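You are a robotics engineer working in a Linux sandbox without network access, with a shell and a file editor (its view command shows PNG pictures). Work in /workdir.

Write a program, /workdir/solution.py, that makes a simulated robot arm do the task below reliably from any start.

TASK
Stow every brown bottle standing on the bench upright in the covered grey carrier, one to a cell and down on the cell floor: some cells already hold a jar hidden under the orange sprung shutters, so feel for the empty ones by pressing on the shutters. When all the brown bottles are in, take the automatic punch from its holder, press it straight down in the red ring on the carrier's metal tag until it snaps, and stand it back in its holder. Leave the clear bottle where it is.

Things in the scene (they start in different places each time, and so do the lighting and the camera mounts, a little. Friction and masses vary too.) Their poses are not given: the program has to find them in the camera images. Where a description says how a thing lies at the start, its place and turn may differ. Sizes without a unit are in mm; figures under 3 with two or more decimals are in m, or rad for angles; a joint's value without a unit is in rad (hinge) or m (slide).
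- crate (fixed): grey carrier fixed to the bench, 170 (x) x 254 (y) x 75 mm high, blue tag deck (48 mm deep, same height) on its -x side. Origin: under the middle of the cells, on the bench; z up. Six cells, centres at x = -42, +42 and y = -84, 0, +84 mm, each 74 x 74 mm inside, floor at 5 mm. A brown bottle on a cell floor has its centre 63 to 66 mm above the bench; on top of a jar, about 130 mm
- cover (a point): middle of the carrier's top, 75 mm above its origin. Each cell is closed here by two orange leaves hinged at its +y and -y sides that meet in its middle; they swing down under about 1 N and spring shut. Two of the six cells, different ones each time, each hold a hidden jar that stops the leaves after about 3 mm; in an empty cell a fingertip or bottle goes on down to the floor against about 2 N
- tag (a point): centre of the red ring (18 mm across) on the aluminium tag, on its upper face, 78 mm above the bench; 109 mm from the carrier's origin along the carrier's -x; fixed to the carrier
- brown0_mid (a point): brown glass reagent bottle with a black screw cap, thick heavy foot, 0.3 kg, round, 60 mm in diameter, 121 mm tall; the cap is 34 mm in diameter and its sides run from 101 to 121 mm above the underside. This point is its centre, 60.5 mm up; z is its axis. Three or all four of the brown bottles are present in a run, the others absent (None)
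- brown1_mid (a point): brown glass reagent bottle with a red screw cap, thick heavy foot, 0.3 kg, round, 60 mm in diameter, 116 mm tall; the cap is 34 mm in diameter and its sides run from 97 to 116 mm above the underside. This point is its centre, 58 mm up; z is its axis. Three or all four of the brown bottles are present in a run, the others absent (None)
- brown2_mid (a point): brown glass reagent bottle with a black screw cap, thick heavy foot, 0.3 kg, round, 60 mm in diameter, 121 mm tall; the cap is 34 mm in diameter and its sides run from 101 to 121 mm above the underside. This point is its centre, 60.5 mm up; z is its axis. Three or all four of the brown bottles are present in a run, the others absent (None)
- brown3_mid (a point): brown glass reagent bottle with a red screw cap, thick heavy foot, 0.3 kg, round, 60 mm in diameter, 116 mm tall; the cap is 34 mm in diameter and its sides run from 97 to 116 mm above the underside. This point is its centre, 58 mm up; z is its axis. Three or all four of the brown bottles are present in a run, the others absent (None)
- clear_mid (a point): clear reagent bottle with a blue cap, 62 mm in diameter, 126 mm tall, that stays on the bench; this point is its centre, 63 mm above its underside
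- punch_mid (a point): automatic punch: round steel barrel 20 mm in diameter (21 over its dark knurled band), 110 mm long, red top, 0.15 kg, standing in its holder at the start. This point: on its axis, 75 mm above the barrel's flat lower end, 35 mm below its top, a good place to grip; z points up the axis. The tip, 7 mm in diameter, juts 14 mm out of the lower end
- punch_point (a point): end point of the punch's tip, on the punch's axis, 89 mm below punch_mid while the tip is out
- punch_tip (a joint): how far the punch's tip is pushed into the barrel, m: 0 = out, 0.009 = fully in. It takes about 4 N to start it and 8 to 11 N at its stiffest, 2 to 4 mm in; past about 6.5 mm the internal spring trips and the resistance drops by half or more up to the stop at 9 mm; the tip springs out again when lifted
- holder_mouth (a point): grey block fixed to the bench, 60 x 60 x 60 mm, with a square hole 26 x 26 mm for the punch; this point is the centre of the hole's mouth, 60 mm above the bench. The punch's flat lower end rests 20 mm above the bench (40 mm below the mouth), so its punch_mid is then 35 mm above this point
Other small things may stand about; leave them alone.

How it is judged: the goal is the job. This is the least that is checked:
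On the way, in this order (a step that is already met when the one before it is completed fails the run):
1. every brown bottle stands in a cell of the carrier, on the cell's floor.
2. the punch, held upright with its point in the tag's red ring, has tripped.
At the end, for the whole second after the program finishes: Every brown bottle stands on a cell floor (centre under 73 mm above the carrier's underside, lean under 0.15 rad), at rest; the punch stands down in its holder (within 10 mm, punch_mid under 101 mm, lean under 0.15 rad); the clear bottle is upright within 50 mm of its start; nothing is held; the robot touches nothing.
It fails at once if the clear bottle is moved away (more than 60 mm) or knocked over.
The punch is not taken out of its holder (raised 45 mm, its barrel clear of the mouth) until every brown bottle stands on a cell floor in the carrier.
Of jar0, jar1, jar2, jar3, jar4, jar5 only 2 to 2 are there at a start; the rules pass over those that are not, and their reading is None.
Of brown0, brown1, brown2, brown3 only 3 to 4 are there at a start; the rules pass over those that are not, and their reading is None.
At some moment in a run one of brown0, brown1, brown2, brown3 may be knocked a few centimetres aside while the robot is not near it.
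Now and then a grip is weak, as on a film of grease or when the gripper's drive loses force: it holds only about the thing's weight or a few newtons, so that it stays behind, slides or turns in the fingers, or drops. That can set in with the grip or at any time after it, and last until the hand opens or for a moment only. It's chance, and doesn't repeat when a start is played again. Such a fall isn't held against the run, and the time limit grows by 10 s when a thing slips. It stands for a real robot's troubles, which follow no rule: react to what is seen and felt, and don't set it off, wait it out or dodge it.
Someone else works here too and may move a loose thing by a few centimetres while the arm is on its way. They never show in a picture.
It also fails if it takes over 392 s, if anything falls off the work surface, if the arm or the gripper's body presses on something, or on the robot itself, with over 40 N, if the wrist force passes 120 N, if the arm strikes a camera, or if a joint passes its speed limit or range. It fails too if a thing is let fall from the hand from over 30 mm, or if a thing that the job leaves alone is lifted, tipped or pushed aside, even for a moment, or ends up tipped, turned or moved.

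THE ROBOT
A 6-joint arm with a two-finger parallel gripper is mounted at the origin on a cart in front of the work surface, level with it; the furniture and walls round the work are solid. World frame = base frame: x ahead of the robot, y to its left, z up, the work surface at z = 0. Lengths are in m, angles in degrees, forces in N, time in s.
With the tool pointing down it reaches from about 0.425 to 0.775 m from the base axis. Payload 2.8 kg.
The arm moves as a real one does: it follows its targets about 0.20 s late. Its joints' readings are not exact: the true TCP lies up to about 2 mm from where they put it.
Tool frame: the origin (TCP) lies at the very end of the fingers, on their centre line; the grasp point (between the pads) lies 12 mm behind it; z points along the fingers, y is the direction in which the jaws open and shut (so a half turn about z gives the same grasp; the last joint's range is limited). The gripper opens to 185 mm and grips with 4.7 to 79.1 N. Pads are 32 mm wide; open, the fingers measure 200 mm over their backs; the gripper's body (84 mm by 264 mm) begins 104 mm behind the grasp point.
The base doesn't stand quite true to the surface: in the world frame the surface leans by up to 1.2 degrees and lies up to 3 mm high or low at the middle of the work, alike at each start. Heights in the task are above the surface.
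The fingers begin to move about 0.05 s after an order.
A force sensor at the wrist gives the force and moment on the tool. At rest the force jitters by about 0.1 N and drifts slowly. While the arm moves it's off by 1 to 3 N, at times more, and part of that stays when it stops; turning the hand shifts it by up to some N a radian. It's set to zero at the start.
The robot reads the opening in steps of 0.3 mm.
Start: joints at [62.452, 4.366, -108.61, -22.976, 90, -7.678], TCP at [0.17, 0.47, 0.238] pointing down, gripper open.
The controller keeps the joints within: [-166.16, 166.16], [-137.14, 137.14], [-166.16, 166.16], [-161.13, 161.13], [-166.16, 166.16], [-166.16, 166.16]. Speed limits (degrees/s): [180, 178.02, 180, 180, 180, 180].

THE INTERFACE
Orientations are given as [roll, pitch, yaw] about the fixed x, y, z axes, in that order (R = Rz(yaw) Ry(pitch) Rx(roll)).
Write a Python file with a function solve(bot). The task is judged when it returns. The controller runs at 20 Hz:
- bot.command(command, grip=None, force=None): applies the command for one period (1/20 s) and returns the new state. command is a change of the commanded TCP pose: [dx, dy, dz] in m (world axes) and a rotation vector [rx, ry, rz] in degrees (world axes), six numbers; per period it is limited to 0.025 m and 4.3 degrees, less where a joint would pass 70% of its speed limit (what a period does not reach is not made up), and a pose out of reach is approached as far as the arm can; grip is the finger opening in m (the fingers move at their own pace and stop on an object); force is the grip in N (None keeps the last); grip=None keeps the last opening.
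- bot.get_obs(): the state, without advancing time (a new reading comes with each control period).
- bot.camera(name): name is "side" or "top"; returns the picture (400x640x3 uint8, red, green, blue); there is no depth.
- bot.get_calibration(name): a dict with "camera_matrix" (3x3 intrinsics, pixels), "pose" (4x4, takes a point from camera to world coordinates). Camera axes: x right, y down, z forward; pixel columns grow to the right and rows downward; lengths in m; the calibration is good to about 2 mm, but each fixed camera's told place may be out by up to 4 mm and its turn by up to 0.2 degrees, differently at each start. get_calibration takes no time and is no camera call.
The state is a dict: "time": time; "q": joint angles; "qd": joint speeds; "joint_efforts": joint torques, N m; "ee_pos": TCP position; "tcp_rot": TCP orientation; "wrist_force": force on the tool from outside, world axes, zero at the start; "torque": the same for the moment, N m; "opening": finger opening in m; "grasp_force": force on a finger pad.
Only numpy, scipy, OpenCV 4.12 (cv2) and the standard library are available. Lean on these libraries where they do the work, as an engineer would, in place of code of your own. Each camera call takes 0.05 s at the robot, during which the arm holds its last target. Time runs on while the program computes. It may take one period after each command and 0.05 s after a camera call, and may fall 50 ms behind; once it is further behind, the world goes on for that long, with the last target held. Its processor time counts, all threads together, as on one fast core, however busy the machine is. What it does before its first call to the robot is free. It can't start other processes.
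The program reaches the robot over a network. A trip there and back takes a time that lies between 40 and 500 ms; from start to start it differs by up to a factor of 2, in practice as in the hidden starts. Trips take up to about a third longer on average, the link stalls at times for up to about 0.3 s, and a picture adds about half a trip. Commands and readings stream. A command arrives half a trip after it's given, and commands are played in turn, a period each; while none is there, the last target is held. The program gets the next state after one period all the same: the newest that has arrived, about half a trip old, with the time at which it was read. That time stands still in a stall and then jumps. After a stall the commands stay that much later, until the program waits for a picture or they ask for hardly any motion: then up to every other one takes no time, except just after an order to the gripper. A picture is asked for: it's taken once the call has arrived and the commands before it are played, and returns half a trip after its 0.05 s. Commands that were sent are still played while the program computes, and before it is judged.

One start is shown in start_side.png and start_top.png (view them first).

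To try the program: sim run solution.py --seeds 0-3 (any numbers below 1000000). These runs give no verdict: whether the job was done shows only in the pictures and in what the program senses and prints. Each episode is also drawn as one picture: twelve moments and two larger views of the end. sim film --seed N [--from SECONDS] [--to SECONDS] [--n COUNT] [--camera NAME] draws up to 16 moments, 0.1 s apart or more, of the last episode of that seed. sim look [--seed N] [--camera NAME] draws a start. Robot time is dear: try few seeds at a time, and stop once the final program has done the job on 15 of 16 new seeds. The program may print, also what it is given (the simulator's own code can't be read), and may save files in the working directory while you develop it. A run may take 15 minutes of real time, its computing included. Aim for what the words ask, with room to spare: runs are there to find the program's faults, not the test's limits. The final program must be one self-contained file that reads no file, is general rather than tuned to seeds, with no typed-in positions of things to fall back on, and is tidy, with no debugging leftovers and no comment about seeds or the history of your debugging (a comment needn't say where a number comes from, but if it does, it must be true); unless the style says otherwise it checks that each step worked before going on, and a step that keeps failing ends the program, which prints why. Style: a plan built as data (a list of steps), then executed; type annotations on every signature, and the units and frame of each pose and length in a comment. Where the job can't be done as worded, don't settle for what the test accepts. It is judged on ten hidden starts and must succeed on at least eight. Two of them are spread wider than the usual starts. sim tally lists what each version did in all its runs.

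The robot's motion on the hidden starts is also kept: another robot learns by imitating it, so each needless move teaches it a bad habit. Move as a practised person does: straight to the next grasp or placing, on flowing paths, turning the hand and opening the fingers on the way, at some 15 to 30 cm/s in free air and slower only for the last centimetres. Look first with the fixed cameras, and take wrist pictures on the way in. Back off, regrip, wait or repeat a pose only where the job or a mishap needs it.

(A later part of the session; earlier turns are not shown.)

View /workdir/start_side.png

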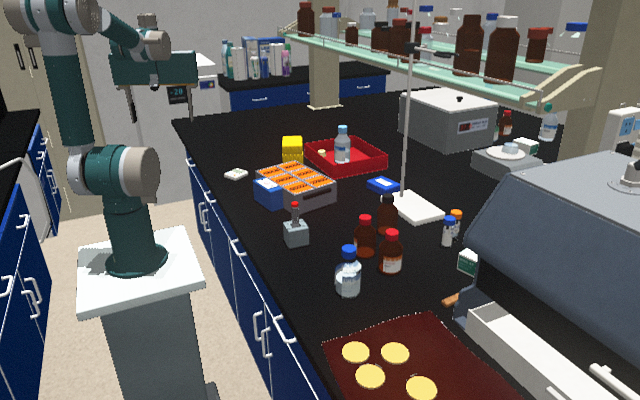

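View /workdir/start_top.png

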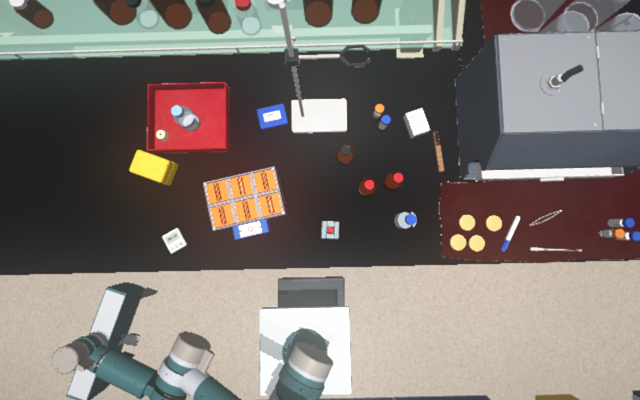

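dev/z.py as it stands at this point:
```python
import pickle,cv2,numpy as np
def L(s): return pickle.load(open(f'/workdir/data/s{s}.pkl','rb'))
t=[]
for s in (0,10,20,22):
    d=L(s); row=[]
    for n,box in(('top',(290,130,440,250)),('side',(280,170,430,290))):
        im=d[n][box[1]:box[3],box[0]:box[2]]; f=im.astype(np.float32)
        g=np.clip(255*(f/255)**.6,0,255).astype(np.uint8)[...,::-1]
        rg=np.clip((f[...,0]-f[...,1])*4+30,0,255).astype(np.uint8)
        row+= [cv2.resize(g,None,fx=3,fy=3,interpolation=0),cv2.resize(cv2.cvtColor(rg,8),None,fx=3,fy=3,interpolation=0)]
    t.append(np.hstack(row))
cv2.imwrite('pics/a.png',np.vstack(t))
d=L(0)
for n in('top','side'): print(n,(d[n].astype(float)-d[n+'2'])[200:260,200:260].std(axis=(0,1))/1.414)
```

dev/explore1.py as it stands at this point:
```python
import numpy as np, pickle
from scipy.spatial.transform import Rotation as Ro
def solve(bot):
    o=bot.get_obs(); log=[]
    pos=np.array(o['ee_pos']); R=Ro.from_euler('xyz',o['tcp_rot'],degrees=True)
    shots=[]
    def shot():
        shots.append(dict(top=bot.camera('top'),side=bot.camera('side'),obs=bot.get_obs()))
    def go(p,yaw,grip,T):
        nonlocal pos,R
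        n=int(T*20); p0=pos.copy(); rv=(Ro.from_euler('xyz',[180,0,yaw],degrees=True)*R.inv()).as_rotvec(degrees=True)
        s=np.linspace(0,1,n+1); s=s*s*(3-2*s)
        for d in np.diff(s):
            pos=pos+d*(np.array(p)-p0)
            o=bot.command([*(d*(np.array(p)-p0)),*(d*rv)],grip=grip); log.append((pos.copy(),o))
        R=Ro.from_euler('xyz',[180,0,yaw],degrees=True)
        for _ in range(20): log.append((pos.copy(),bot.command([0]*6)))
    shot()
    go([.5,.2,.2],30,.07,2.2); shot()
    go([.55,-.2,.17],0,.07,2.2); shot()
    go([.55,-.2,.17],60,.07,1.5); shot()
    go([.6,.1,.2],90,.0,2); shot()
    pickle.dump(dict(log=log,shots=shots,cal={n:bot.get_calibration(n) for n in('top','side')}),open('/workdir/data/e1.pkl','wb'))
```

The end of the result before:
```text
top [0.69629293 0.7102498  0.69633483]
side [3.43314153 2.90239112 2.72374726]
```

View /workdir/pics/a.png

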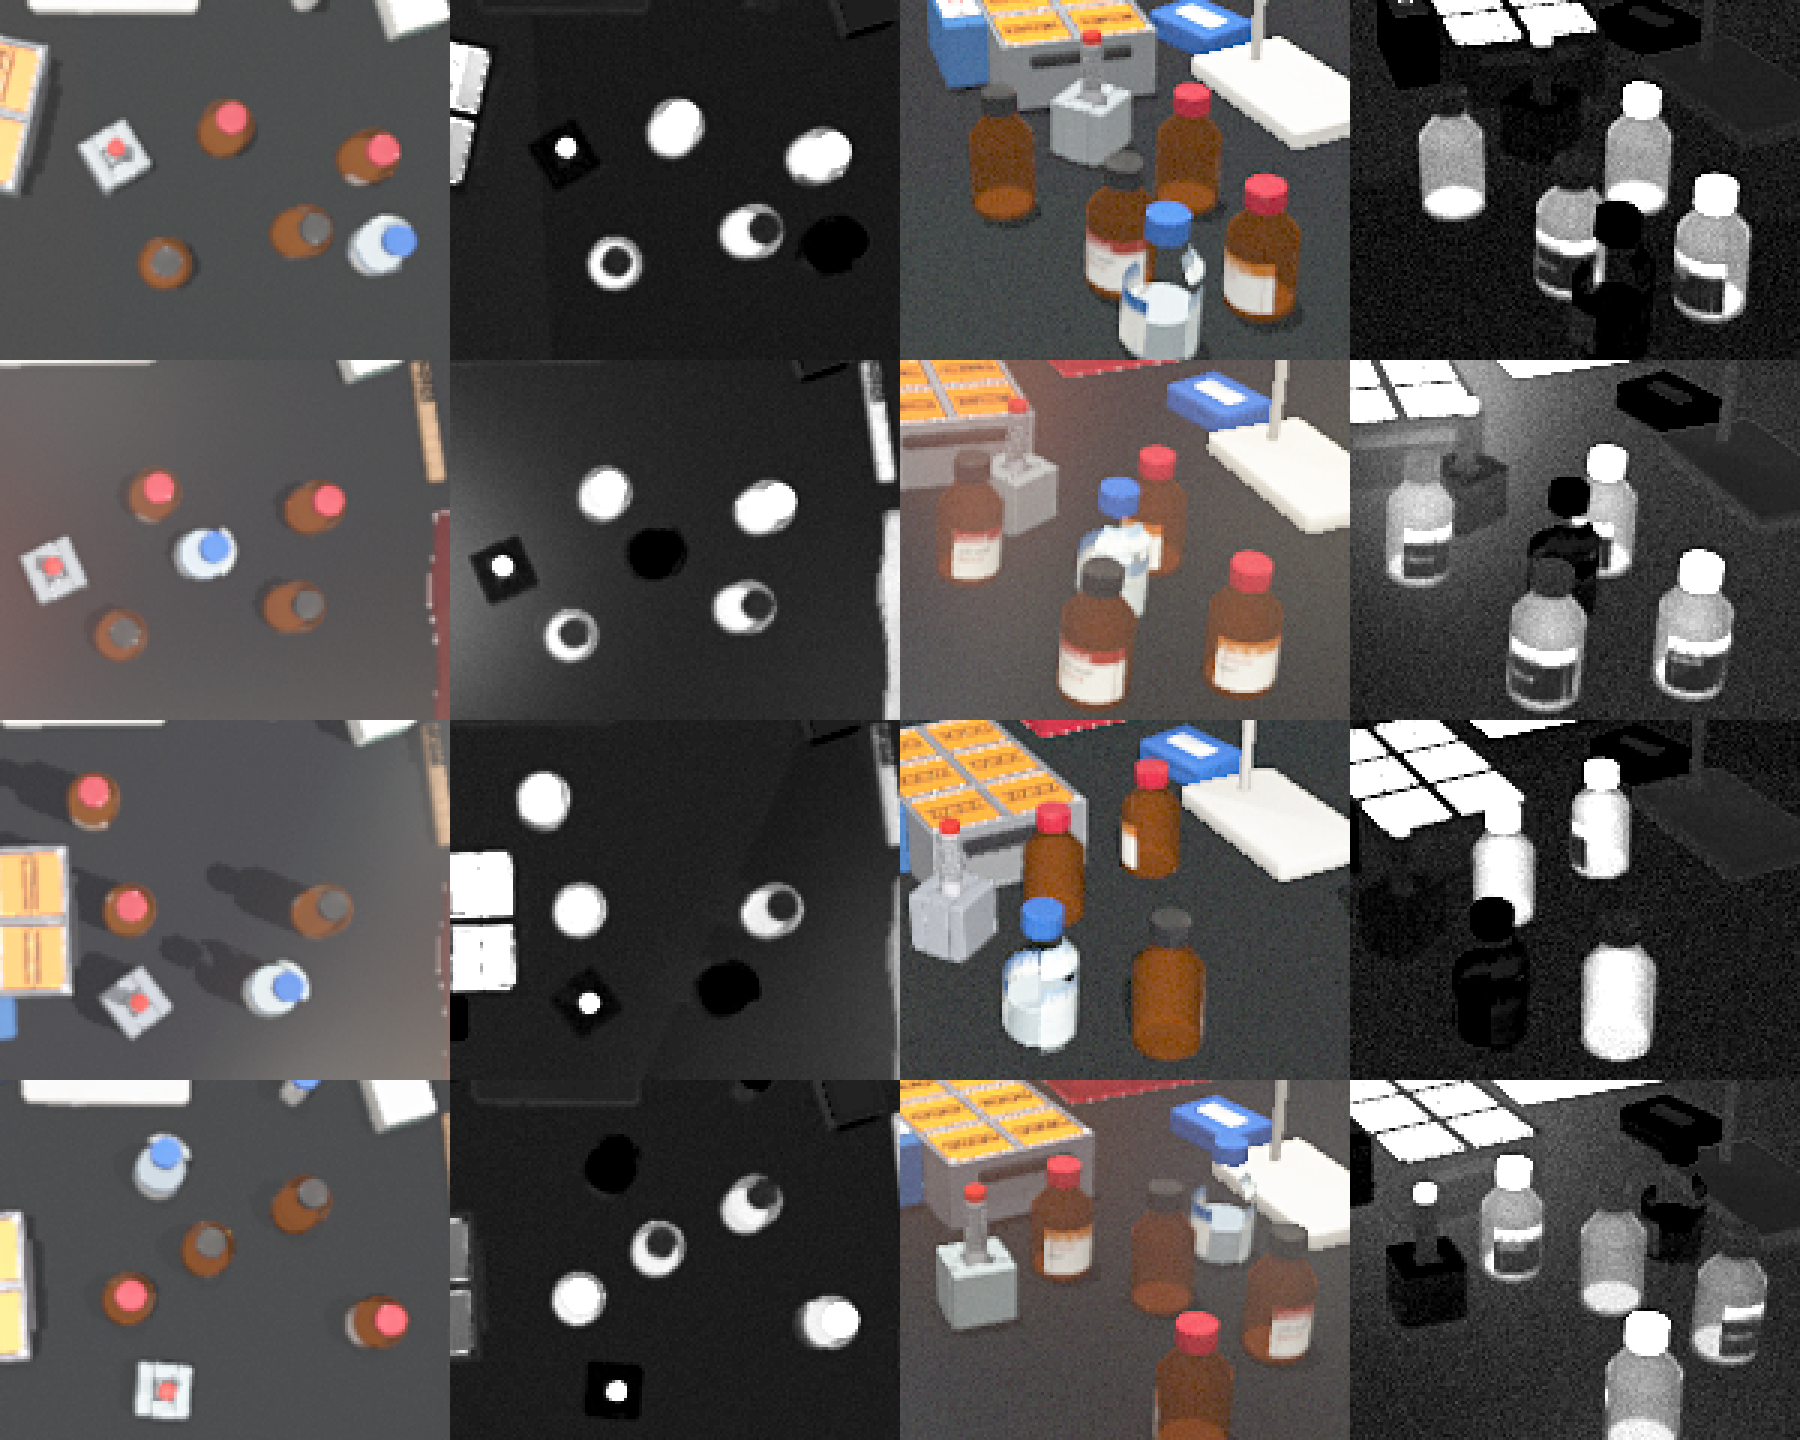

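```bash
cd /workdir; cat > dev/z.py <<'E'
import pickle,cv2,numpy as np
def L(s): return pickle.load(open(f'/workdir/data/s{s}.pkl','rb'))
def proj(c,p):
    T=c['pose'];q=(p-T[:3,3])@T[:3,:3];u=q@c['camera_matrix'].T;return u[...,:2]/u[...,2:]
def back(c,u,z):
    T=c['pose'];d=T[:3,:3]@np.linalg.solve(c['camera_matrix'],[*u,1]);return T[:3,3]+d*(z-T[2,3])/d[2]
t=[]
# vertical plane through a bottle, facing the side camera
for s,u,h in ((2,(200+225/2,120+302/2),.116),(19,(200+369/2,120+228/2),.121)):
    d=L(s);c=d['side_cal'];p=back(c,u,h);v=p-c['pose'][:3,3];e=np.array([-v[1],v[0],0]);e/=-np.linalg.norm(e)
    a,z=np.meshgrid(np.arange(-.05,.05,.00025),np.arange(.15,-.03,-.00025))
    P=np.array([p[0],p[1],0])+a[...,None]*e+z[...,None]*[0,0,1]
    im=cv2.remap(d['side'],proj(c,P).astype(np.float32),None,cv2.INTER_CUBIC)
    im=(255*(im/255)**.6).astype(np.uint8)[...,::-1].copy()
    for k in range(0,150,10): cv2.line(im,(0,600-4*k),(60,600-4*k),(0,255,0));cv2.putText(im,str(k),(0,600-4*k),0,.4,(0,255,0))
    t.append(im)
d=pickle.load(open('/workdir/data/e1.pkl','rb'));s=d['shots'][2];c=d['cal']['top']
y,x=np.meshgrid(np.arange(.18,-.18,-.0005),np.arange(.18,-.18,-.0005))
P=s['obs']['ee_pos']+np.stack([x,y,0*x+.215],-1)
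t.append(cv2.remap(s['top'],proj(c,P).astype(np.float32),None,cv2.INTER_CUBIC)[...,::-1])
cv2.imwrite('pics/a.png',np.hstack(t))
E
python3 dev/z.py
```

View /workdir/pics/a.png

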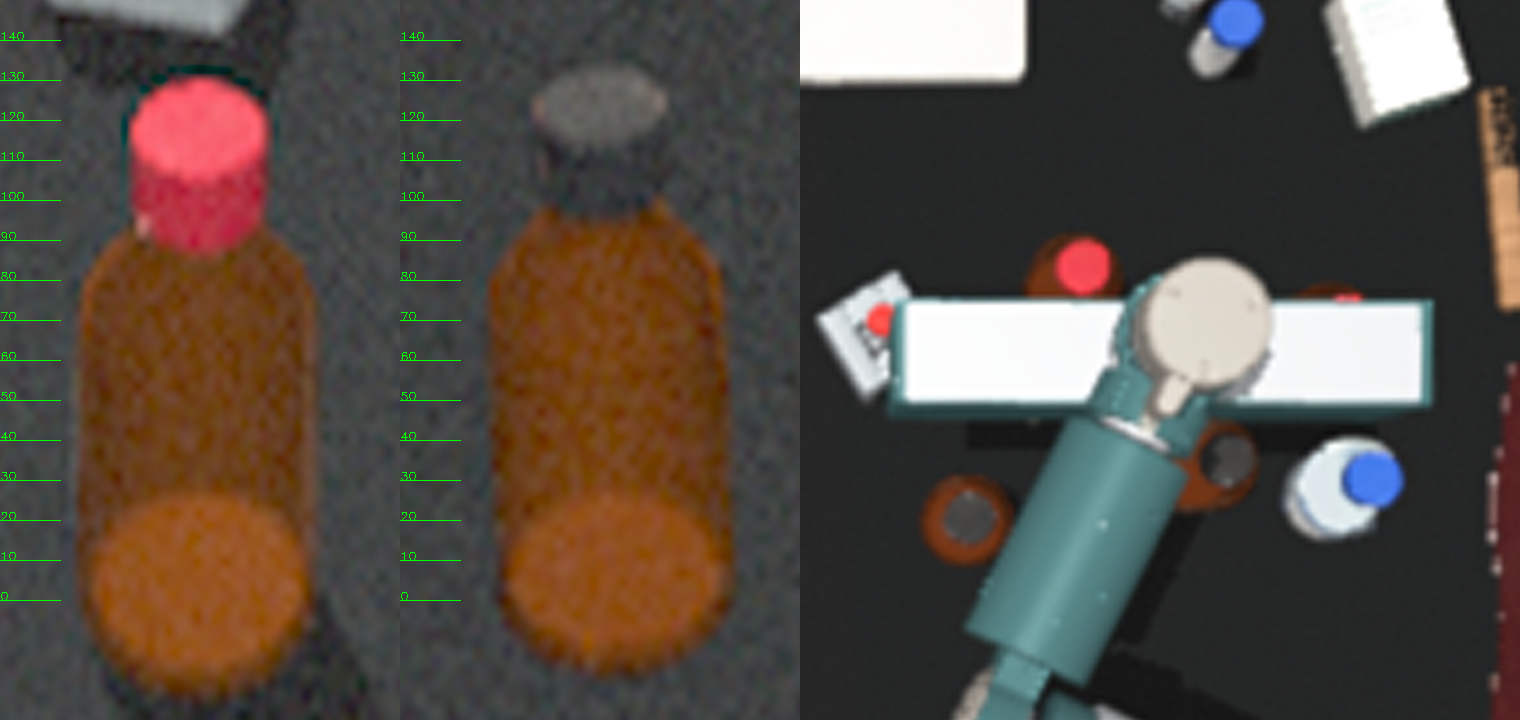

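```bash
cd /workdir; cat > dev/vis.py <<'E'
from __future__ import annotations
from dataclasses import dataclass, field
import cv2, numpy as np
from numpy.typing import NDArray
cv2.setNumThreads(1)
Array = NDArray[np.floating]

@dataclass
class Camera:
    matrix: Array
    pose: Array
    def project(self, points):
        pixels = (np.asarray(points) - self.pose[:3, 3]) @ self.pose[:3, :3] @ self.matrix.T
        return pixels[..., :2] / pixels[..., 2:]
    def unproject(self, pixel, height):
        ray = self.pose[:3, :3] @ np.linalg.solve(self.matrix, [*pixel, 1.0])
        return (self.pose[:3, 3] + ray * (height - self.pose[2, 3]) / ray[2])[:2]

def silhouette(cam, xy, rings):
    t=np.linspace(0,2*np.pi,40,endpoint=False)
    pts=np.concatenate([np.c_[xy[0]+r*np.cos(t),xy[1]+r*np.sin(t),np.full(len(t),z)] for z,r in rings])
    return cv2.convexHull(cam.project(pts).astype(np.float32))[:,0]

def edge_points(polygon, spacing=1.0):
    ring=np.vstack([polygon,polygon[:1]]); arc=np.r_[0,np.cumsum(np.linalg.norm(np.diff(ring,axis=0),axis=1))]
    n=int(arc[-1]/spacing); s=(np.arange(n)+.5)*arc[-1]/n
    i=np.searchsorted(arc,s)-1
    tang=(ring[i+1]-ring[i])/(arc[i+1]-arc[i])[:,None]
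    pts=ring[i]+tang*(s-arc[i])[:,None]
    nor=np.c_[tang[:,1],-tang[:,0]]
    nor*=np.sign(np.sum(nor*(pts-polygon.mean(0)),1))[:,None]
    return np.hstack([pts,nor])

def inside(edges, polygon, margin):
    return np.array([cv2.pointPolygonTest(polygon,(float(u),float(v)),True)>-margin for u,v in edges[:,:2]],bool)

def edge_scores(feature, edges, shifts, contrast):
    at=(shifts[:,None]+edges[:,:2]).astype(np.float32); n=edges[:,2:].astype(np.float32)
    a=cv2.remap(feature,at-n,None,cv2.INTER_LINEAR); b=cv2.remap(feature,at+n,None,cv2.INTER_LINEAR)
    d=(a-b)/contrast
    return (d/np.sqrt(1+d*d)).mean(1)

def grid(radius,step):
    a=np.arange(-radius,radius+step/2,step); return np.stack(np.meshgrid(a,a),-1).reshape(-1,2)

def match(feature, edges, radius, contrast):
    s=grid(radius,1.); best=s[np.argmax(edge_scores(feature,edges,s,contrast))]
    s=best+grid(1.25,.25); sc=edge_scores(feature,edges,s,contrast)
    w=np.maximum(sc-sc.max()+.04*abs(sc.max()),0)+1e-12
    return w@s/w.sum(), float(sc.max())

def diff(img,a,b): return img[...,a].astype(np.float32)-img[...,b]

KINDS={'black':(.121,.101,-1),'red':(.116,.097,1)}
def bottle_edges(cam,xy,kind,base=0.,sh=(.028,.018,.009)):
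    top,low,sign=KINDS[kind]
    body=silhouette(cam,xy,[(base+.004,.0295),(base+low-sh[0],.0295),(base+low-sh[1],.026),(base+low-sh[2],.017)])
    cap=silhouette(cam,xy,[(base+low,.017),(base+top,.017)])
    b=edge_points(body,1.5); b=b[~inside(b,cap,1.5)]
    c=edge_points(cap)
    if sign<0:
        c=c[inside(c,body,-1.)]; c[:,2:]*=-1
    return np.vstack([b,c])

def fit_bottle(red,cam,xy,kind,radius,contrast=25):
    top=KINDS[kind][0]-.01
    for r in (radius,1):
        sh,sc=match(red,bottle_edges(cam,xy,kind),r,contrast)
        xy=cam.unproject(cam.project([*xy,top])+sh,top)
    return xy,sc

def fit_cyl(feat,cam,xy,r,z0,z1,radius,contrast):
    sh,sc=match(feat,edge_points(silhouette(cam,xy,[(z0,r),(z1,r)])),radius,contrast)
    return cam.unproject(cam.project([*xy,z1])+sh,z1),sc

def rect(cam,c,yaw,hx,hy,z):
    R=np.array([[np.cos(yaw),-np.sin(yaw)],[np.sin(yaw),np.cos(yaw)]])
    p=c+np.array([[hx,hy],[-hx,hy],[-hx,-hy],[hx,-hy]])@R.T
    return cam.project(np.c_[p,np.full(4,z)]).astype(np.float32)
CELLS=np.array([[x,y] for y in(.084,0,-.084) for x in (.042,-.042)])
def rot(a): return np.array([[np.cos(a),-np.sin(a)],[np.sin(a),np.cos(a)]])
def find_carrier(img,cam):
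    hsv=cv2.cvtColor(img,cv2.COLOR_RGB2HSV)
    m=cv2.inRange(hsv,(8,90,170),(32,255,255)); m=cv2.morphologyEx(m,cv2.MORPH_CLOSE,np.ones((7,7)))
    best=None
    for c in cv2.findContours(m,cv2.RETR_EXTERNAL,cv2.CHAIN_APPROX_SIMPLE)[0]:
        if cv2.contourArea(c)<1500: continue
        p=np.float32([cam.unproject(u,.075) for u in c[:,0]])*1000
        ctr,(w,h),a=cv2.minAreaRect(p)
        if w>h: w,h,a=h,w,a+90
        e=abs(w-158)+abs(h-242)
        if best is None or e<best[0]: best=(e,np.array(ctr)/1000,np.radians((a+90)%180-90))
    e,c,yaw=best
    f=diff(img,0,2)
    for _ in range(2):
        seen=[];scs=[]
        for p in c+CELLS@rot(yaw).T:
            sh,sc=match(f,edge_points(rect(cam,p,yaw,.036,.036,.074),2),3,100)
            seen.append(cam.unproject(cam.project([*p,.074])+sh,.074));scs.append(sc)
        seen=np.array(seen);c=seen.mean(0);q=seen-c
        yaw=np.arctan2(np.sum(CELLS[:,0]*q[:,1]-CELLS[:,1]*q[:,0]),np.sum(CELLS*q))
    scale=np.sum((CELLS@rot(yaw).T)*q)/np.sum(CELLS**2)
    return c,yaw,e,min(scs),scale,np.abs(q-CELLS@rot(yaw).T).max()

def find_bottles(img,cam):
    red=diff(img,0,1)
    th=cv2.morphologyEx(red,cv2.MORPH_TOPHAT,np.ones((35,35)))
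    m=np.clip(th/25,0,1)
    blob=cv2.GaussianBlur(m,(0,0),6)-cv2.GaussianBlur(m,(0,0),12)
    out=[]
    for v,u in np.argwhere((blob==cv2.dilate(blob,np.ones((11,11))))&(blob>.12)):
        xy=cam.unproject((u,v),.04)
        if not(.38<np.hypot(*xy)<.82 and xy[0]>.28): continue
        kind='red' if red[v-7:v+8,u-7:u+8].max()>130 else 'black'
        p,sc=fit_bottle(red,cam,xy,kind,5)
        out.append((kind,p,sc))
    return out
E
cat > dev/t1.py <<'E'
import pickle,sys,time; sys.path.insert(0,'/workdir/dev')
from vis import *
np.set_printoptions(precision=3,suppress=True,linewidth=200)
rows=[]
for s in range(24):
    d=pickle.load(open(f'/workdir/data/s{s}.pkl','rb'))
    top,side=[Camera(d[n+'_cal']['camera_matrix'],d[n+'_cal']['pose']) for n in('top','side')]
    t=time.time();c=find_carrier(d['top'],top);t1=time.time();B=find_bottles(d['top'],top);t2=time.time()
    print(s,c[0],np.array([np.degrees(c[1]),*c[2:5],c[5]*1000]),'%.3f %.3f'%(t1-t,t2-t1),'rej',[round(b[2],2) for b in B if b[2]<.55])
    for k,p,sc in B:
        if sc<.55: continue
        q,s2=fit_bottle(diff(d['side'],0,1),side,p,k,7,15)
        print('    ',k,p,'r %.3f az %.0f'%(np.hypot(*p),np.degrees(np.arctan2(p[1],p[0]))),round(sc,2),'side',((q-p)*1000).round(1),round(s2,2))
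E
python3 dev/t1.py
```

```text
0 [0.67  0.149] [-12.253   6.359   0.775   0.995   0.538] 0.007 0.030 rej [0.33, 0.24, 0.25, 0.33, 0.27, 0.28, 0.23, 0.25, 0.25, 0.19, 0.31, 0.18, 0.25]
     red [ 0.64 -0.2 ] r 0.671 az -17 0.9 side [-4.   4.4] 0.92
     red [ 0.607 -0.368] r 0.710 az -31 0.88 side [-5.1  3.7] 0.92
     black [ 0.518 -0.288] r 0.593 az -29 0.8 side [-4.8  3. ] 0.78
     black [ 0.48  -0.126] r 0.496 az -15 0.8 side [-4.4 -2.8] 0.91
1 [0.493 0.279] [11.327  7.125  0.803  0.993  0.882] 0.006 0.033 rej [0.36, 0.28, 0.26, 0.24, 0.28, 0.34, 0.23, 0.32, 0.19, 0.34, 0.19, 0.27, 0.32, 0.27, 0.25]
     red [ 0.604 -0.118] r 0.615 az -11 0.89 side [  2.  -11.3] 0.8
     black [ 0.586 -0.375] r 0.696 az -33 0.74 side [ 7.3 -3.4] 0.89
     black [ 0.531 -0.235] r 0.580 az -24 0.76 side [ 5.3 -8. ] 0.88
     red [ 0.403 -0.348] r 0.532 az -41 0.9 side [ 5.2 -4.5] 0.94
2 [0.528 0.198] [-10.273   5.488   0.765   0.997   0.618] 0.006 0.032 rej [0.33, 0.26, 0.31, 0.32, 0.22, 0.17, 0.34, 0.3, 0.25, 0.19, 0.2, 0.26, 0.32, 0.26, 0.18]
     black [ 0.629 -0.209] r 0.663 az -18 0.77 side [ 1.4 11.1] 0.54
     black [ 0.595 -0.305] r 0.668 az -27 0.79 side [-1.4 10.1] 0.7
     red [ 0.566 -0.132] r 0.581 az -13 0.89 side [-1.4  7.5] 0.94
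     red [ 0.367 -0.389] r 0.535 az -47 0.86 side [ 1.1 11.1] 0.94
3 [0.612 0.169] [2.26  8.015 0.768 0.996 0.514] 0.005 0.031 rej [0.35, 0.32, 0.21, 0.36, 0.28, 0.26, 0.3, 0.32, 0.23, 0.29, 0.16, 0.2, 0.31, 0.16, 0.21]
     black [ 0.685 -0.165] r 0.705 az -14 0.76 side [-0.7  0.2] 0.88
     red [ 0.549 -0.262] r 0.608 az -25 0.9 side [-0.1  3.5] 0.9
     black [ 0.542 -0.411] r 0.680 az -37 0.69 side [3.  8.2] 0.84
     red [ 0.468 -0.151] r 0.491 az -18 0.88 side [-0.  -0.2] 0.94
4 [0.682 0.195] [-10.72    9.084   0.781   0.99    1.049] 0.005 0.027 rej [0.36, 0.29, 0.29, 0.31, 0.24, 0.25, 0.29, 0.25, 0.16, 0.19, 0.31, 0.25, 0.18]
     black [ 0.554 -0.145] r 0.572 az -15 0.76 side [ 2.7 -1.9] 0.59
     red [ 0.486 -0.221] r 0.534 az -24 0.88 side [ 1.1 -3.5] 0.75
     black [ 0.459 -0.374] r 0.592 az -39 0.76 side [ 4. -0.] 0.78
5 [0.664 0.26 ] [-5.364  9.109  0.762  0.99   1.156] 0.005 0.028 rej [0.32, 0.26, 0.28, 0.24, 0.29, 0.29, 0.31, 0.21, 0.23, 0.21, 0.32, 0.29, 0.2]
     red [ 0.702 -0.018] r 0.702 az -2 0.86 side [-2.1  3.5] 0.75
     red [ 0.619 -0.339] r 0.706 az -29 0.82 side [ 3.7 10.4] 0.89
     black [ 0.623 -0.189] r 0.651 az -17 0.77 side [2.1 6.9] 0.68
     black [ 0.53  -0.257] r 0.589 az -26 0.75 side [3.6 7.4] 0.43
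6 [0.532 0.141] [-2.94   7.699  0.778  0.996  0.543] 0.005 0.030 rej [0.32, 0.24, 0.23, 0.2, 0.21, 0.19, 0.29, 0.25, 0.2, 0.24, 0.14, 0.23, 0.15, 0.19]
     red [ 0.702 -0.039] r 0.704 az -3 0.83 side [-1.6  0.5] 0.72
     black [ 0.598 -0.192] r 0.628 az -18 0.66 side [5.6 8.9] 0.55
     red [ 0.569 -0.279] r 0.633 az -26 0.85 side [ 5.2 11.3] 0.61
     black [ 0.562 -0.103] r 0.571 az -10 0.65 side [2.7 4.4] 0.9
7 [0.618 0.117] [-6.763  5.719  0.779  0.997  0.378] 0.005 0.028 rej [0.34, 0.27, 0.29, 0.23, 0.26, 0.27, 0.29, 0.22, 0.25, 0.24, 0.3, 0.3, 0.18]
     red [ 0.589 -0.275] r 0.650 az -25 0.88 side [-4.1  7.2] 0.81
     black [ 0.491 -0.25 ] r 0.551 az -27 0.72 side [-2.4  5.3] 0.56
     red [ 0.385 -0.425] r 0.573 az -48 0.82 side [-2.   9.7] 0.87
8 [0.649 0.153] [7.299 7.634 0.764 0.996 0.606] 0.005 0.030 rej [0.26, 0.24, 0.33, 0.26, 0.22, 0.22, 0.24, 0.26, 0.25, 0.19, 0.22, 0.29, 0.24, 0.18]
     red [ 0.648 -0.242] r 0.692 az -20 0.86 side [ 1.2 -2.4] 0.8
     black [ 0.559 -0.057] r 0.562 az -6 0.73 side [ 1.2 -9.2] 0.79
     black [ 0.535 -0.343] r 0.636 az -33 0.73 side [4.2 1.2] 0.81
9 [0.597 0.189] [7.001 8.015 0.74  0.994 0.833] 0.006 0.032 rej [0.33, 0.2, 0.23, 0.26, 0.35, 0.22, 0.24, 0.2, 0.27, 0.26, 0.19, 0.32, 0.19, 0.24, 0.11]
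     red [ 0.648 -0.316] r 0.721 az -26 0.89 side [-9.1  5.4] 0.87
     red [ 0.536 -0.158] r 0.559 az -16 0.88 side [-9.5  3.3] 0.89
     black [ 0.507 -0.307] r 0.593 az -31 0.75 side [-8.3  4.1] 0.7
     black [ 0.398 -0.253] r 0.471 az -32 0.71 side [-6.5  2.3] 0.84
10 [0.514 0.179] [-8.864  7.373  0.762  0.994  0.844] 0.005 0.030 rej [0.31, 0.22, 0.35, 0.24, 0.23, 0.23, 0.31, 0.35, 0.2, 0.19, 0.28, 0.26, 0.16, 0.25]
     red [ 0.613 -0.157] r 0.633 az -14 0.85 side [-0.2  6.8] 0.69
     red [ 0.593 -0.349] r 0.688 az -30 0.89 side [0.4 8. ] 0.9
     black [ 0.474 -0.318] r 0.571 az -34 0.76 side [-0.4  7.3] 0.83
     black [ 0.448 -0.111] r 0.461 az -14 0.76 side [-2.2  4. ] 0.7
11 [0.521 0.278] [-11.819   8.844   0.818   0.989   1.142] 0.006 0.032 rej [0.34, 0.27, 0.4, 0.33, 0.31, 0.19, 0.26, 0.37, 0.34, 0.34, 0.32, 0.25, 0.18, 0.33, 0.19, 0.24]
     red [ 0.597 -0.219] r 0.636 az -20 0.87 side [ 8.4 11.2] 0.73
     red [ 0.558 -0.323] r 0.645 az -30 0.9 side [8.6 9.4] 0.75
     black [ 0.424 -0.456] r 0.623 az -47 0.77 side [10.4 11.5] 0.75
12 [0.505 0.204] [-8.202  7.404  0.789  0.993  0.792] 0.005 0.030 rej [0.34, 0.27, 0.31, 0.36, 0.16, 0.23, 0.33, 0.3, 0.23, 0.2, 0.31, 0.31, 0.2, 0.28]
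     red [ 0.626 -0.136] r 0.641 az -12 0.88 side [-5.4  2. ] 0.81
     black [ 0.57  -0.381] r 0.686 az -34 0.76 side [-1.5  5.9] 0.79
     red [ 0.55  -0.233] r 0.598 az -23 0.87 side [-2.   5.4] 0.62
     black [ 0.488 -0.303] r 0.575 az -32 0.71 side [-0.4  3.7] 0.68
13 [0.598 0.181] [-6.001  7.104  0.756  0.995  0.605] 0.005 0.030 rej [0.33, 0.29, 0.3, 0.21, 0.22, 0.31, 0.22, 0.31, 0.23, 0.3, 0.09, 0.19, 0.26, 0.21, 0.15]
     black [ 0.577 -0.017] r 0.577 az -2 0.7 side [-1.2  2.9] 0.51
     black [ 0.503 -0.365] r 0.622 az -36 0.74 side [-1.1  6.4] 0.82
     red [ 0.389 -0.378] r 0.542 az -44 0.87 side [-1.2  5.8] 0.92
14 [0.539 0.232] [9.297 7.355 0.797 0.992 0.893] 0.005 0.029 rej [0.34, 0.28, 0.26, 0.39, 0.34, 0.19, 0.21, 0.28, 0.32, 0.3, 0.21, 0.31, 0.27, 0.18]
     black [ 0.577 -0.41 ] r 0.708 az -35 0.78 side [ 1.1 -0.1] 0.71
     red [ 0.512 -0.174] r 0.541 az -19 0.9 side [-1.8 -7.9] 0.92
     black [ 0.49  -0.441] r 0.660 az -42 0.78 side [-0.2  0.6] 0.67
15 [0.536 0.168] [-11.382   7.826   0.739   0.994   0.703] 0.005 0.033 rej [0.32, 0.22, 0.28, 0.23, 0.2, 0.18, 0.29, 0.24, 0.21, 0.18, 0.25, 0.16, 0.18, 0.22, 0.2, 0.25, 0.15]
     red [ 0.578 -0.157] r 0.599 az -15 0.84 side [-2.7 -4.8] 0.75
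     red [ 0.547 -0.3  ] r 0.624 az -29 0.84 side [-2.3  0.8] 0.76
     black [ 0.54  -0.395] r 0.670 az -36 0.69 side [-0.3  2.2] 0.62
     black [ 0.367 -0.281] r 0.462 az -37 0.64 side [-0.5 -0.8] 0.83
16 [0.63  0.178] [-3.698  7.48   0.792  0.993  0.675] 0.005 0.030 rej [0.38, 0.27, 0.24, 0.25, 0.32, 0.26, 0.21, 0.23, 0.29, 0.19, 0.32, 0.18, 0.28]
     red [ 0.57  -0.401] r 0.697 az -35 0.81 side [4.8 9.6] 0.93
     red [ 0.551 -0.029] r 0.552 az -3 0.89 side [ 1.  -3.6] 0.89
     black [ 0.457 -0.327] r 0.562 az -36 0.77 side [2.6 5.4] 0.84
     black [ 0.442 -0.133] r 0.462 az -17 0.79 side [2.5 0.2] 0.83
17 [0.665 0.172] [-3.27   6.807  0.751  0.993  0.941] 0.005 0.030 rej [0.25, 0.33, 0.25, 0.28, 0.28, 0.21, 0.24, 0.24, 0.23, 0.17, 0.16, 0.25, 0.15, 0.21]
     black [ 0.594 -0.3  ] r 0.666 az -27 0.7 side [ 1.3 -1. ] 0.9
     red [ 0.588 -0.169] r 0.611 az -16 0.86 side [-1.  -5.8] 0.88
     black [ 0.452 -0.335] r 0.563 az -37 0.69 side [ 0.7 -1.6] 0.86
18 [0.496 0.239] [-10.488   9.284   0.773   0.99    1.102] 0.005 0.035 rej [0.34, 0.26, 0.18, 0.27, 0.23, 0.28, 0.2, 0.17, 0.34, 0.31, 0.32, 0.2, 0.19, 0.27, 0.31, 0.2, 0.24, 0.29]
     black [ 0.709 -0.078] r 0.713 az -6 0.75 side [4.2 8.8] 0.54
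     black [ 0.535 -0.408] r 0.673 az -37 0.7 side [2.1 6.7] 0.88
     red [ 0.437 -0.301] r 0.530 az -35 0.9 side [-1.   5.5] 0.8
     red [ 0.4   -0.396] r 0.563 az -45 0.91 side [-0.7  5.2] 0.82
19 [0.616 0.194] [-10.914   7.694   0.769   0.992   0.918] 0.005 0.031 rej [0.1, 0.35, 0.33, 0.27, 0.21, 0.3, 0.27, 0.21, 0.26, 0.26, 0.2, 0.12, 0.3, 0.25, 0.3, 0.18]
     black [ 0.571 -0.335] r 0.663 az -30 0.72 side [0.3 0.9] 0.88
     black [ 0.568 -0.057] r 0.571 az -6 0.71 side [-3.9 -5.9] 0.85
     red [ 0.454 -0.31 ] r 0.550 az -34 0.86 side [-0.7  1.5] 0.9
20 [0.536 0.076] [0.718 5.334 0.764 0.996 0.523] 0.005 0.026 rej [0.27, 0.27, 0.23, 0.41, 0.27, 0.19, 0.31, 0.25, 0.17, 0.23, 0.2, 0.25]
     red [ 0.681 -0.084] r 0.686 az -7 0.89 side [-3.6 -1.6] 0.91
     red [ 0.55  -0.123] r 0.563 az -13 0.9 side [-0.4 -1.2] 0.78
     black [ 0.545 -0.35 ] r 0.648 az -33 0.75 side [1.7 5.3] 0.9
21 [0.603 0.186] [-10.301   5.48    0.779   0.998   0.32 ] 0.005 0.030 rej [0.32, 0.25, 0.23, 0.17, 0.2, 0.28, 0.28, 0.25, 0.25, 0.26, 0.19, 0.3, 0.16, 0.24]
     red [ 0.695 -0.006] r 0.695 az -0 0.8 side [-14.7 -14. ] 0.87
     red [ 0.669 -0.153] r 0.686 az -13 0.85 side [-11.6  -9.1] 0.74
     black [ 0.568 -0.311] r 0.647 az -29 0.73 side [-8.3 -5.1] 0.61
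     black [ 0.462 -0.118] r 0.477 az -14 0.75 side [ -9.  -11.4] 0.79
22 [0.542 0.147] [3.844 6.776 0.75  0.997 0.427] 0.005 0.031 rej [0.34, 0.28, 0.21, 0.24, 0.19, 0.23, 0.27, 0.27, 0.25, 0.21, 0.17, 0.19, 0.32, 0.17, 0.23]
     black [ 0.655 -0.305] r 0.722 az -25 0.76 side [1.2 7.2] 0.75
     black [ 0.599 -0.191] r 0.628 az -18 0.74 side [2.1 5.6] 0.78
     red [ 0.538 -0.1  ] r 0.547 az -11 0.89 side [-0.8  0.2] 0.84
     red [ 0.515 -0.396] r 0.650 az -38 0.83 side [ 2.9 10.2] 0.89
23 [0.605 0.213] [-9.84   7.254  0.781  0.994  0.771] 0.005 0.029 rej [0.33, 0.34, 0.31, 0.3, 0.27, 0.33, 0.36, 0.26, 0.25, 0.26, 0.21, 0.34, 0.18, 0.25]
     black [ 0.575 -0.05 ] r 0.577 az -5 0.8 side [-1.4  4.3] 0.73
     black [ 0.477 -0.311] r 0.570 az -33 0.77 side [0.3 5.4] 0.9
     red [ 0.392 -0.217] r 0.448 az -29 0.91 side [-2.6  2.4] 0.93
```

```bash
cd /workdir; cat > dev/explore2.py <<'E'
import numpy as np, pickle
from scipy.spatial.transform import Rotation as Ro
def solve(bot):
    o=bot.get_obs(); log=[]
    pos=np.array(o['ee_pos']); R=Ro.from_euler('xyz',o['tcp_rot'],degrees=True)
    shots=[];touch=[]
    def shot():
        shots.append(dict(top=bot.camera('top'),side=bot.camera('side'),obs=bot.get_obs()))
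    def go(p,yaw,grip,T,w=0):
        nonlocal pos,R
        n=int(T*20); p0=pos.copy(); rv=(Ro.from_euler('xyz',[180,0,yaw],degrees=True)*R.inv()).as_rotvec(degrees=True)
        s=np.linspace(0,1,n+1); s=s*s*(3-2*s)
        for d in np.diff(s):
            pos=pos+d*(np.array(p)-p0)
            o=bot.command([*(d*(np.array(p)-p0)),*(d*rv)],grip=grip); log.append((pos.copy(),o))
        R=Ro.from_euler('xyz',[180,0,yaw],degrees=True)
        for _ in range(w): log.append((pos.copy(),bot.command([0]*6)))
    shot()
    for x,y,yaw in ((.45,.3,30),(.66,.26,0),(.68,-.28,0),(.35,-.31,0)):
        go([x,y,.18],yaw,0,2,14); shot()
        go([x,y,.012],yaw,0,1.5,14)
        f0=bot.get_obs()['wrist_force'][2]; tr=[]
        while pos[2]>-.015:
            pos=pos+[0,0,-.0002]; o=bot.command([0,0,-.0002,0,0,0]); tr.append([o['time'],pos[2],o['ee_pos'][2],o['wrist_force'][2]-f0])
            if tr[-1][3]>2: break
        for _ in range(20):
            o=bot.command([0]*6); tr.append([o['time'],pos[2],o['ee_pos'][2],o['wrist_force'][2]-f0])
        touch.append((x,y,np.array(tr)))
        go([x,y,.18],yaw,0,1.2)
    pickle.dump(dict(log=log,shots=shots,touch=touch,cal={n:bot.get_calibration(n) for n in('top','side')}),open('/workdir/data/e2.pkl','wb'))
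E
sim run dev/explore2.py --seeds 20; python3 - <<'E'
import pickle,cv2,numpy as np
np.set_printoptions(precision=2,suppress=True,linewidth=200)
d=pickle.load(open('/workdir/data/e2.pkl','rb'))
for x,y,t in d['touch']:
    print(x,y);print((t[-30::2]*[1,1000,1000,1]).T)
E
```

```text
seed 20: ran (49.18 s)
  peaks (forces smoothed over 0.04 s; joint_speed as a share of its limit): {'wrist_N': 48.19, 'joint_speed': 0.31}; upsets: ['brown1 was moved 26 mm at 27.3 s']
seed 20 drawn, picture: /workdir/pics/film_28_20.png
1 run
0.45 0.3
[[10.77 10.86 10.96 11.06 11.16 11.26 11.35 11.47 11.57 11.66 11.75 11.87 11.95 12.06 12.17]
 [-6.6  -7.   -7.4  -7.8  -8.2  -8.4  -8.4  -8.4  -8.4  -8.4  -8.4  -8.4  -8.4  -8.4  -8.4 ]
 [-4.23 -4.61 -5.01 -5.4  -5.8  -5.93 -5.97 -6.01 -6.03 -6.04 -6.06 -6.03 -6.06 -6.05 -6.04]
 [ 0.16  0.08 -0.08 -0.02  0.27 11.54 18.12 27.62 33.03 34.58 35.21 35.48 35.5  35.53 35.46]]
0.66 0.26
[[23.38 23.46 23.58 23.58 23.58 23.89 23.99 24.09 24.17 24.29 24.39 24.49 24.59 24.69 24.77]
 [-5.6  -6.   -6.4  -6.8  -7.2  -7.4  -7.4  -7.4  -7.4  -7.4  -7.4  -7.4  -7.4  -7.4  -7.4 ]
 [-3.19 -3.51 -4.01 -4.01 -4.01 -4.95 -4.9  -5.02 -4.98 -4.99 -5.03 -5.02 -5.02 -5.03 -5.03]
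 [-0.05 -0.03 -0.   -0.   -0.    5.25  1.63 10.35 10.74 18.83 20.07 20.21 20.32 20.37 20.34]]
0.68 -0.28
[[34.11 34.33 34.42 34.55 34.62 34.73 34.85 34.92 35.05 35.15 35.25 35.3  35.3  35.55 35.66]
 [ 1.4   1.    0.6   0.2  -0.2  -0.4  -0.4  -0.4  -0.4  -0.4  -0.4  -0.4  -0.4  -0.4  -0.4 ]
 [ 4.29  3.43  3.14  3.    2.88  2.73  2.68  2.65  2.62  2.64  2.58  2.58  2.58  2.57  2.57]
 [-0.04  0.08 -0.16  0.1   0.02  5.46 10.4  13.48 19.31 23.75 25.78 26.13 26.13 26.76 26.75]]
0.35 -0.31
[[45.02 45.08 45.2  45.31 45.39 45.49 45.62 45.71 45.83 45.92 46.02 46.11 46.2  46.32 46.42]
 [ 1.8   1.4   1.    0.6   0.2   0.    0.    0.    0.    0.    0.    0.    0.    0.    0.  ]
 [ 4.2   3.92  3.46  3.02  2.7   2.47  2.43  2.37  2.33  2.33  2.31  2.35  2.34  2.32  2.32]
 [ 0.2   0.27  0.26  0.27  0.23 11.9  21.45 29.67 37.53 39.44 40.27 40.36 40.5  40.71 40.57]]
```

```bash
cd /workdir; cat > dev/t2.py <<'E'
import pickle,sys,time; sys.path.insert(0,'/workdir/dev')
from vis import *
from scipy.optimize import least_squares
np.set_printoptions(precision=4,suppress=True,linewidth=200)
d=pickle.load(open('/workdir/data/e2.pkl','rb'))
for p,o in d['log']:
    if 26.9<o['time']<27.7: print(round(o['time'],2),o['ee_pos'])
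# bench edge straightness
im=pickle.load(open('/workdir/data/s3.pkl','rb'))['top'].astype(float)[...,0]
us=[];vs=[]
for u in list(range(5,90,4))+list(range(170,635,8)):
    col=im[250:285,u]; g=np.diff(col); k=g.argmax()
    if 2<k<30: w=g[k-2:k+3].clip(0); us.append(u); vs.append(250+(w@np.arange(k-2,k+3))/w.sum())
us=np.array(us);vs=np.array(vs); print(np.polyfit((us-320)/390,vs,2)); print((vs-np.polyval(np.polyfit(us,vs,1),us)).round(1))
# plate
rows=[]
for f in('e1','e2'):
  d=pickle.load(open(f'/workdir/data/{f}.pkl','rb'))
  top,side=[Camera(d['cal'][n]['camera_matrix'],d['cal'][n]['pose']) for n in('top','side')]
  for s in d['shots']:
    p=s['obs']['ee_pos'];yaw=np.radians(s['obs']['tcp_rot'][2])
    t=[]
    for cam,n in((top,'top'),(side,'side')):
      best=[]
      for h in np.arange(.19,.25,.005):
        for hx in(.023,.025,.027):
         for hy in (.124,.127,.13):
          e=edge_points(rect(cam,p[:2],yaw,hx,hy,p[2]+h))
          if n=='side' and (hx!=.025 or hy!=.127):continue
          sh,sc=match(s[n][...,0].astype(np.float32),e,4,100); best.append((sc,h,hx,hy,*sh))
      print(f,n,p,np.array(max(best)))
E
python3 dev/t2.py
```

```text
26.94 [0.6638 0.1704 0.1807]
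26.96 [0.664  0.1653 0.1807]
27.04 [0.6651 0.1382 0.1807]
27.09 [0.6658 0.1209 0.1807]
27.12 [0.6663 0.109  0.1808]
27.18 [0.6669 0.091  0.1808]
27.24 [0.6676 0.0693 0.1808]
27.28 [0.668  0.0558 0.1808]
27.32 [0.6686 0.0417 0.1808]
27.38 [0.6693 0.0238 0.1808]
27.43 [0.6697 0.0018 0.1808]
27.5 [ 0.67   -0.024   0.1812]
27.54 [ 0.6708 -0.0405  0.1819]
27.59 [ 0.6717 -0.0601  0.1825]
27.63 [ 0.6723 -0.0764  0.1827]
27.69 [ 0.6732 -0.0987  0.1828]
[  0.1693  -5.0067 263.9814]
[-0.1 -0.1 -0.   0.   0.1  0.1  0.2  0.2  0.3  0.4  0.4  0.5  0.5 -0.4 -0.4 -0.4 -0.3 -0.2 -0.1 -0.1 -0.1 -0.  -0.   0.1  0.2  0.2  0.4 -0.4 -0.3 -0.3 -0.2 -0.1  0.   0.1  0.3  0.3  0.5 -0.5 -0.4
 -0.3 -0.1 -0.   0.1  0.2  0.3  0.4 -0.5 -0.4 -0.3 -0.2 -0.1 -0.   0.1  0.2  0.3  0.4 -0.5 -0.4 -0.3 -0.2 -0.1  0.   0.1  0.2  0.3  0.2 -0.7 -0.1  0.2  0.5  0.   0.3  0.2  0.3  0.4 -0.3 -0.4 -0.1
  0.   0.1  0.1]
e1 top [0.1697 0.4698 0.2377] [ 0.467   0.245   0.023   0.124   3.3757 -3.6263]
e1 side [0.1697 0.4698 0.2377] [ 0.1808  0.22    0.025   0.127  -0.0677 -3.0484]
e1 top [0.5002 0.2004 0.2008] [ 0.5811  0.205   0.025   0.13   -2.7443 -1.696 ]
e1 side [0.5002 0.2004 0.2008] [ 0.5517  0.24    0.025   0.127  -0.4664  4.448 ]
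e1 top [ 0.5502 -0.1995  0.1708] [ 0.6511  0.225   0.025   0.127  -0.1138 -1.098 ]
e1 side [ 0.5502 -0.1995  0.1708] [ 0.5799  0.225   0.025   0.127  -0.4495 -0.864 ]
e1 top [ 0.5502 -0.1996  0.1706] [ 0.4918  0.2     0.025   0.13    1.4451 -2.6921]
e1 side [ 0.5502 -0.1996  0.1706] [ 0.6005  0.215   0.025   0.127  -0.321  -5.2455]
e1 top [0.6002 0.1005 0.2008] [ 0.3409  0.205   0.025   0.124  -1.0454 -5.0375]
e1 side [0.6002 0.1005 0.2008] [0.5824 0.24   0.025  0.127  0.8669 4.18  ]
e2 top [0.1697 0.4698 0.2377] [ 0.4205  0.22    0.023   0.127  -0.6264  2.0919]
e2 side [0.1697 0.4698 0.2377] [ 0.1688  0.225   0.025   0.127   4.1172 -2.5433]
e2 top [0.4502 0.3005 0.1808] [ 0.6391  0.205   0.025   0.13   -2.217   0.9416]
e2 side [0.4502 0.3005 0.1808] [ 0.4783  0.215   0.025   0.127   0.2245 -3.691 ]
e2 top [0.6603 0.2603 0.1808] [ 0.4919  0.205   0.023   0.13   -2.0119 -0.8164]
e2 side [0.6603 0.2603 0.1808] [ 0.351   0.235   0.025   0.127  -0.8652  2.8127]
e2 top [ 0.6802 -0.2795  0.1808] [ 0.5383  0.205   0.025   0.13    3.1479 -2.204 ]
e2 side [ 0.6802 -0.2795  0.1808] [ 0.4779  0.225   0.025   0.127  -0.5595 -1.6718]
e2 top [ 0.3502 -0.3096  0.1808] [ 0.4013  0.225   0.023   0.127   2.1499 -0.106 ]
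e2 side [ 0.3502 -0.3096  0.1808] [ 0.4014  0.22    0.025   0.127  -0.3211 -3.7861]
```

```bash
cd /workdir; cat > dev/t3.py <<'E'
import pickle,sys,time; sys.path.insert(0,'/workdir/dev')
from vis import *
from scipy.optimize import least_squares
from scipy.spatial.transform import Rotation as Ro
np.set_printoptions(precision=4,suppress=True,linewidth=200)
D=[pickle.load(open(f'/workdir/data/{f}.pkl','rb')) for f in('e1','e2')]
q=np.radians([o['q'] for d in D for p,o in d['log']]);P=np.array([o['ee_pos'] for d in D for p,o in d['log']])
print(np.degrees(q.min(0)),np.degrees(q.max(0)))
r=P[:,0]*np.cos(q[:,0])+P[:,1]*np.sin(q[:,0]);lat=-P[:,0]*np.sin(q[:,0])+P[:,1]*np.cos(q[:,0]);print(lat.mean(),lat.std())
for sg in(1,-1):
  a=q[:,1];b=q[:,1]+sg*q[:,2]
  A=np.c_[np.sin(a),np.cos(a),np.sin(b),np.cos(b),np.ones(len(a))]
  for y in(r,P[:,2]):
    x,res,*_=np.linalg.lstsq(A,y,rcond=None);print(sg,x,np.sqrt(res/len(a)))
# plate size and height: edge offsets in both cameras, camera errors with priors
def measure(img,cam,p,yaw,h,hx,hy):
    R=rot(yaw);out=[]
    loc=[(sx,0,t) for sx in(1,-1) for t in np.r_[np.linspace(-.95,-.5,12),np.linspace(.5,.95,12)]]+[(0,sy,t) for sy in(1,-1) for t in np.linspace(-.7,.7,10)]
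    for sx,sy,t in loc:
        l=np.array([sx*hx,t*hy]) if sx else np.array([t*hx,sy*hy]); n=np.array([sx,sy])
        u=cam.project([*(p[:2]+R@l),p[2]+h]); tg=cam.project([*(p[:2]+R@(l+1e-3*n[::-1])),p[2]+h])-u
        nn=np.array([tg[1],-tg[0]]);nn/=np.linalg.norm(nn); nn*=np.sign(nn@(cam.project([*(p[:2]+R@(l+1e-3*n)),p[2]+h])-u))
        s=np.arange(-4,4.1,.25); v=cv2.remap(img[...,0].astype(np.float32),(u+s[:,None]*nn).astype(np.float32)[None],None,1)[0]
        g=v[:-4]-v[4:];k=g.argmax()
        if g[k]>45 and 3<k<len(g)-4 and v[max(k-3,0)]>170:
            w=(g-g[k]*.6).clip(0); w[abs(np.arange(len(g))-k)>5]=0
            out.append((sx,sy,t,*(u+nn*(w@s[2:-2])/w.sum()),*nn))
    return np.array(out)
M=[]
for i,d in enumerate(D):
  for j,n in enumerate(('top','side')):
    cam=Camera(d['cal'][n]['camera_matrix'],d['cal'][n]['pose'])
    for s in d['shots'][1:]:
        p=s['obs']['ee_pos'];yaw=np.radians(s['obs']['tcp_rot'][2]); m=measure(s[n],cam,p,yaw,.22,.025,.127)
        if len(m): M.append((2*i+j,cam,p,yaw,m))
def res(x):
    h,hx,hy=x[:3];c=x[3:].reshape(4,6);o=[(c[:,:3]/.002).ravel(),(c[:,3:]/.002).ravel()]
    for k,cam,p,yaw,m in M:
        T=cam.pose.copy();T[:3,3]+=c[k,:3];T[:3,:3]=Ro.from_rotvec(c[k,3:]).as_matrix()@T[:3,:3]
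        l=np.where(m[:,:1]!=0,np.c_[m[:,0]*hx,m[:,2]*hy],np.c_[m[:,2]*hx,m[:,1]*hy])
        u=Camera(cam.matrix,T).project(np.c_[p[:2]+l@rot(yaw).T,np.full(len(l),p[2]+h)])
        o.append(np.sum((u-m[:,3:5])*m[:,5:],1)/.7)
    return np.concatenate(o)
f=least_squares(res,np.r_[.22,.025,.127,np.zeros(24)],loss='soft_l1',x_scale=1e-3);print(f.x[:3],f.x[3:].reshape(4,6),np.median(abs(f.fun))*.7)
E
python3 dev/t3.py
```

```text
[ -49.7414    0.9884 -136.7581  -83.4276   89.9558  -86.8547] [ 62.4534  57.393  -60.6341 -14.209   90.1306  16.1461]
0.06694424699230038 0.00022337456402316311
1 [-0.0777  0.0079  0.0287  0.2134  0.586 ] [0.0071]
1 [-0.2463  0.6911  0.1131  0.1715 -0.2961] [0.009]
-1 [ 0.3635 -0.0002  0.2769  0.0013  0.2141] [0.0008]
-1 [-0.0004  0.3638 -0.0005  0.2785 -0.0147] [0.0006]
[0.2289 0.0245 0.1272] [[-0.0009 -0.0001 -0.0011 -0.0011  0.0017  0.0017]
 [ 0.0006  0.0001  0.0017  0.0001 -0.0006 -0.0003]
 [ 0.0011  0.0008 -0.0021  0.0018 -0.0002 -0.003 ]
 [ 0.0005  0.      0.0013  0.0007 -0.0002 -0.0002]] 0.140746203259254
```

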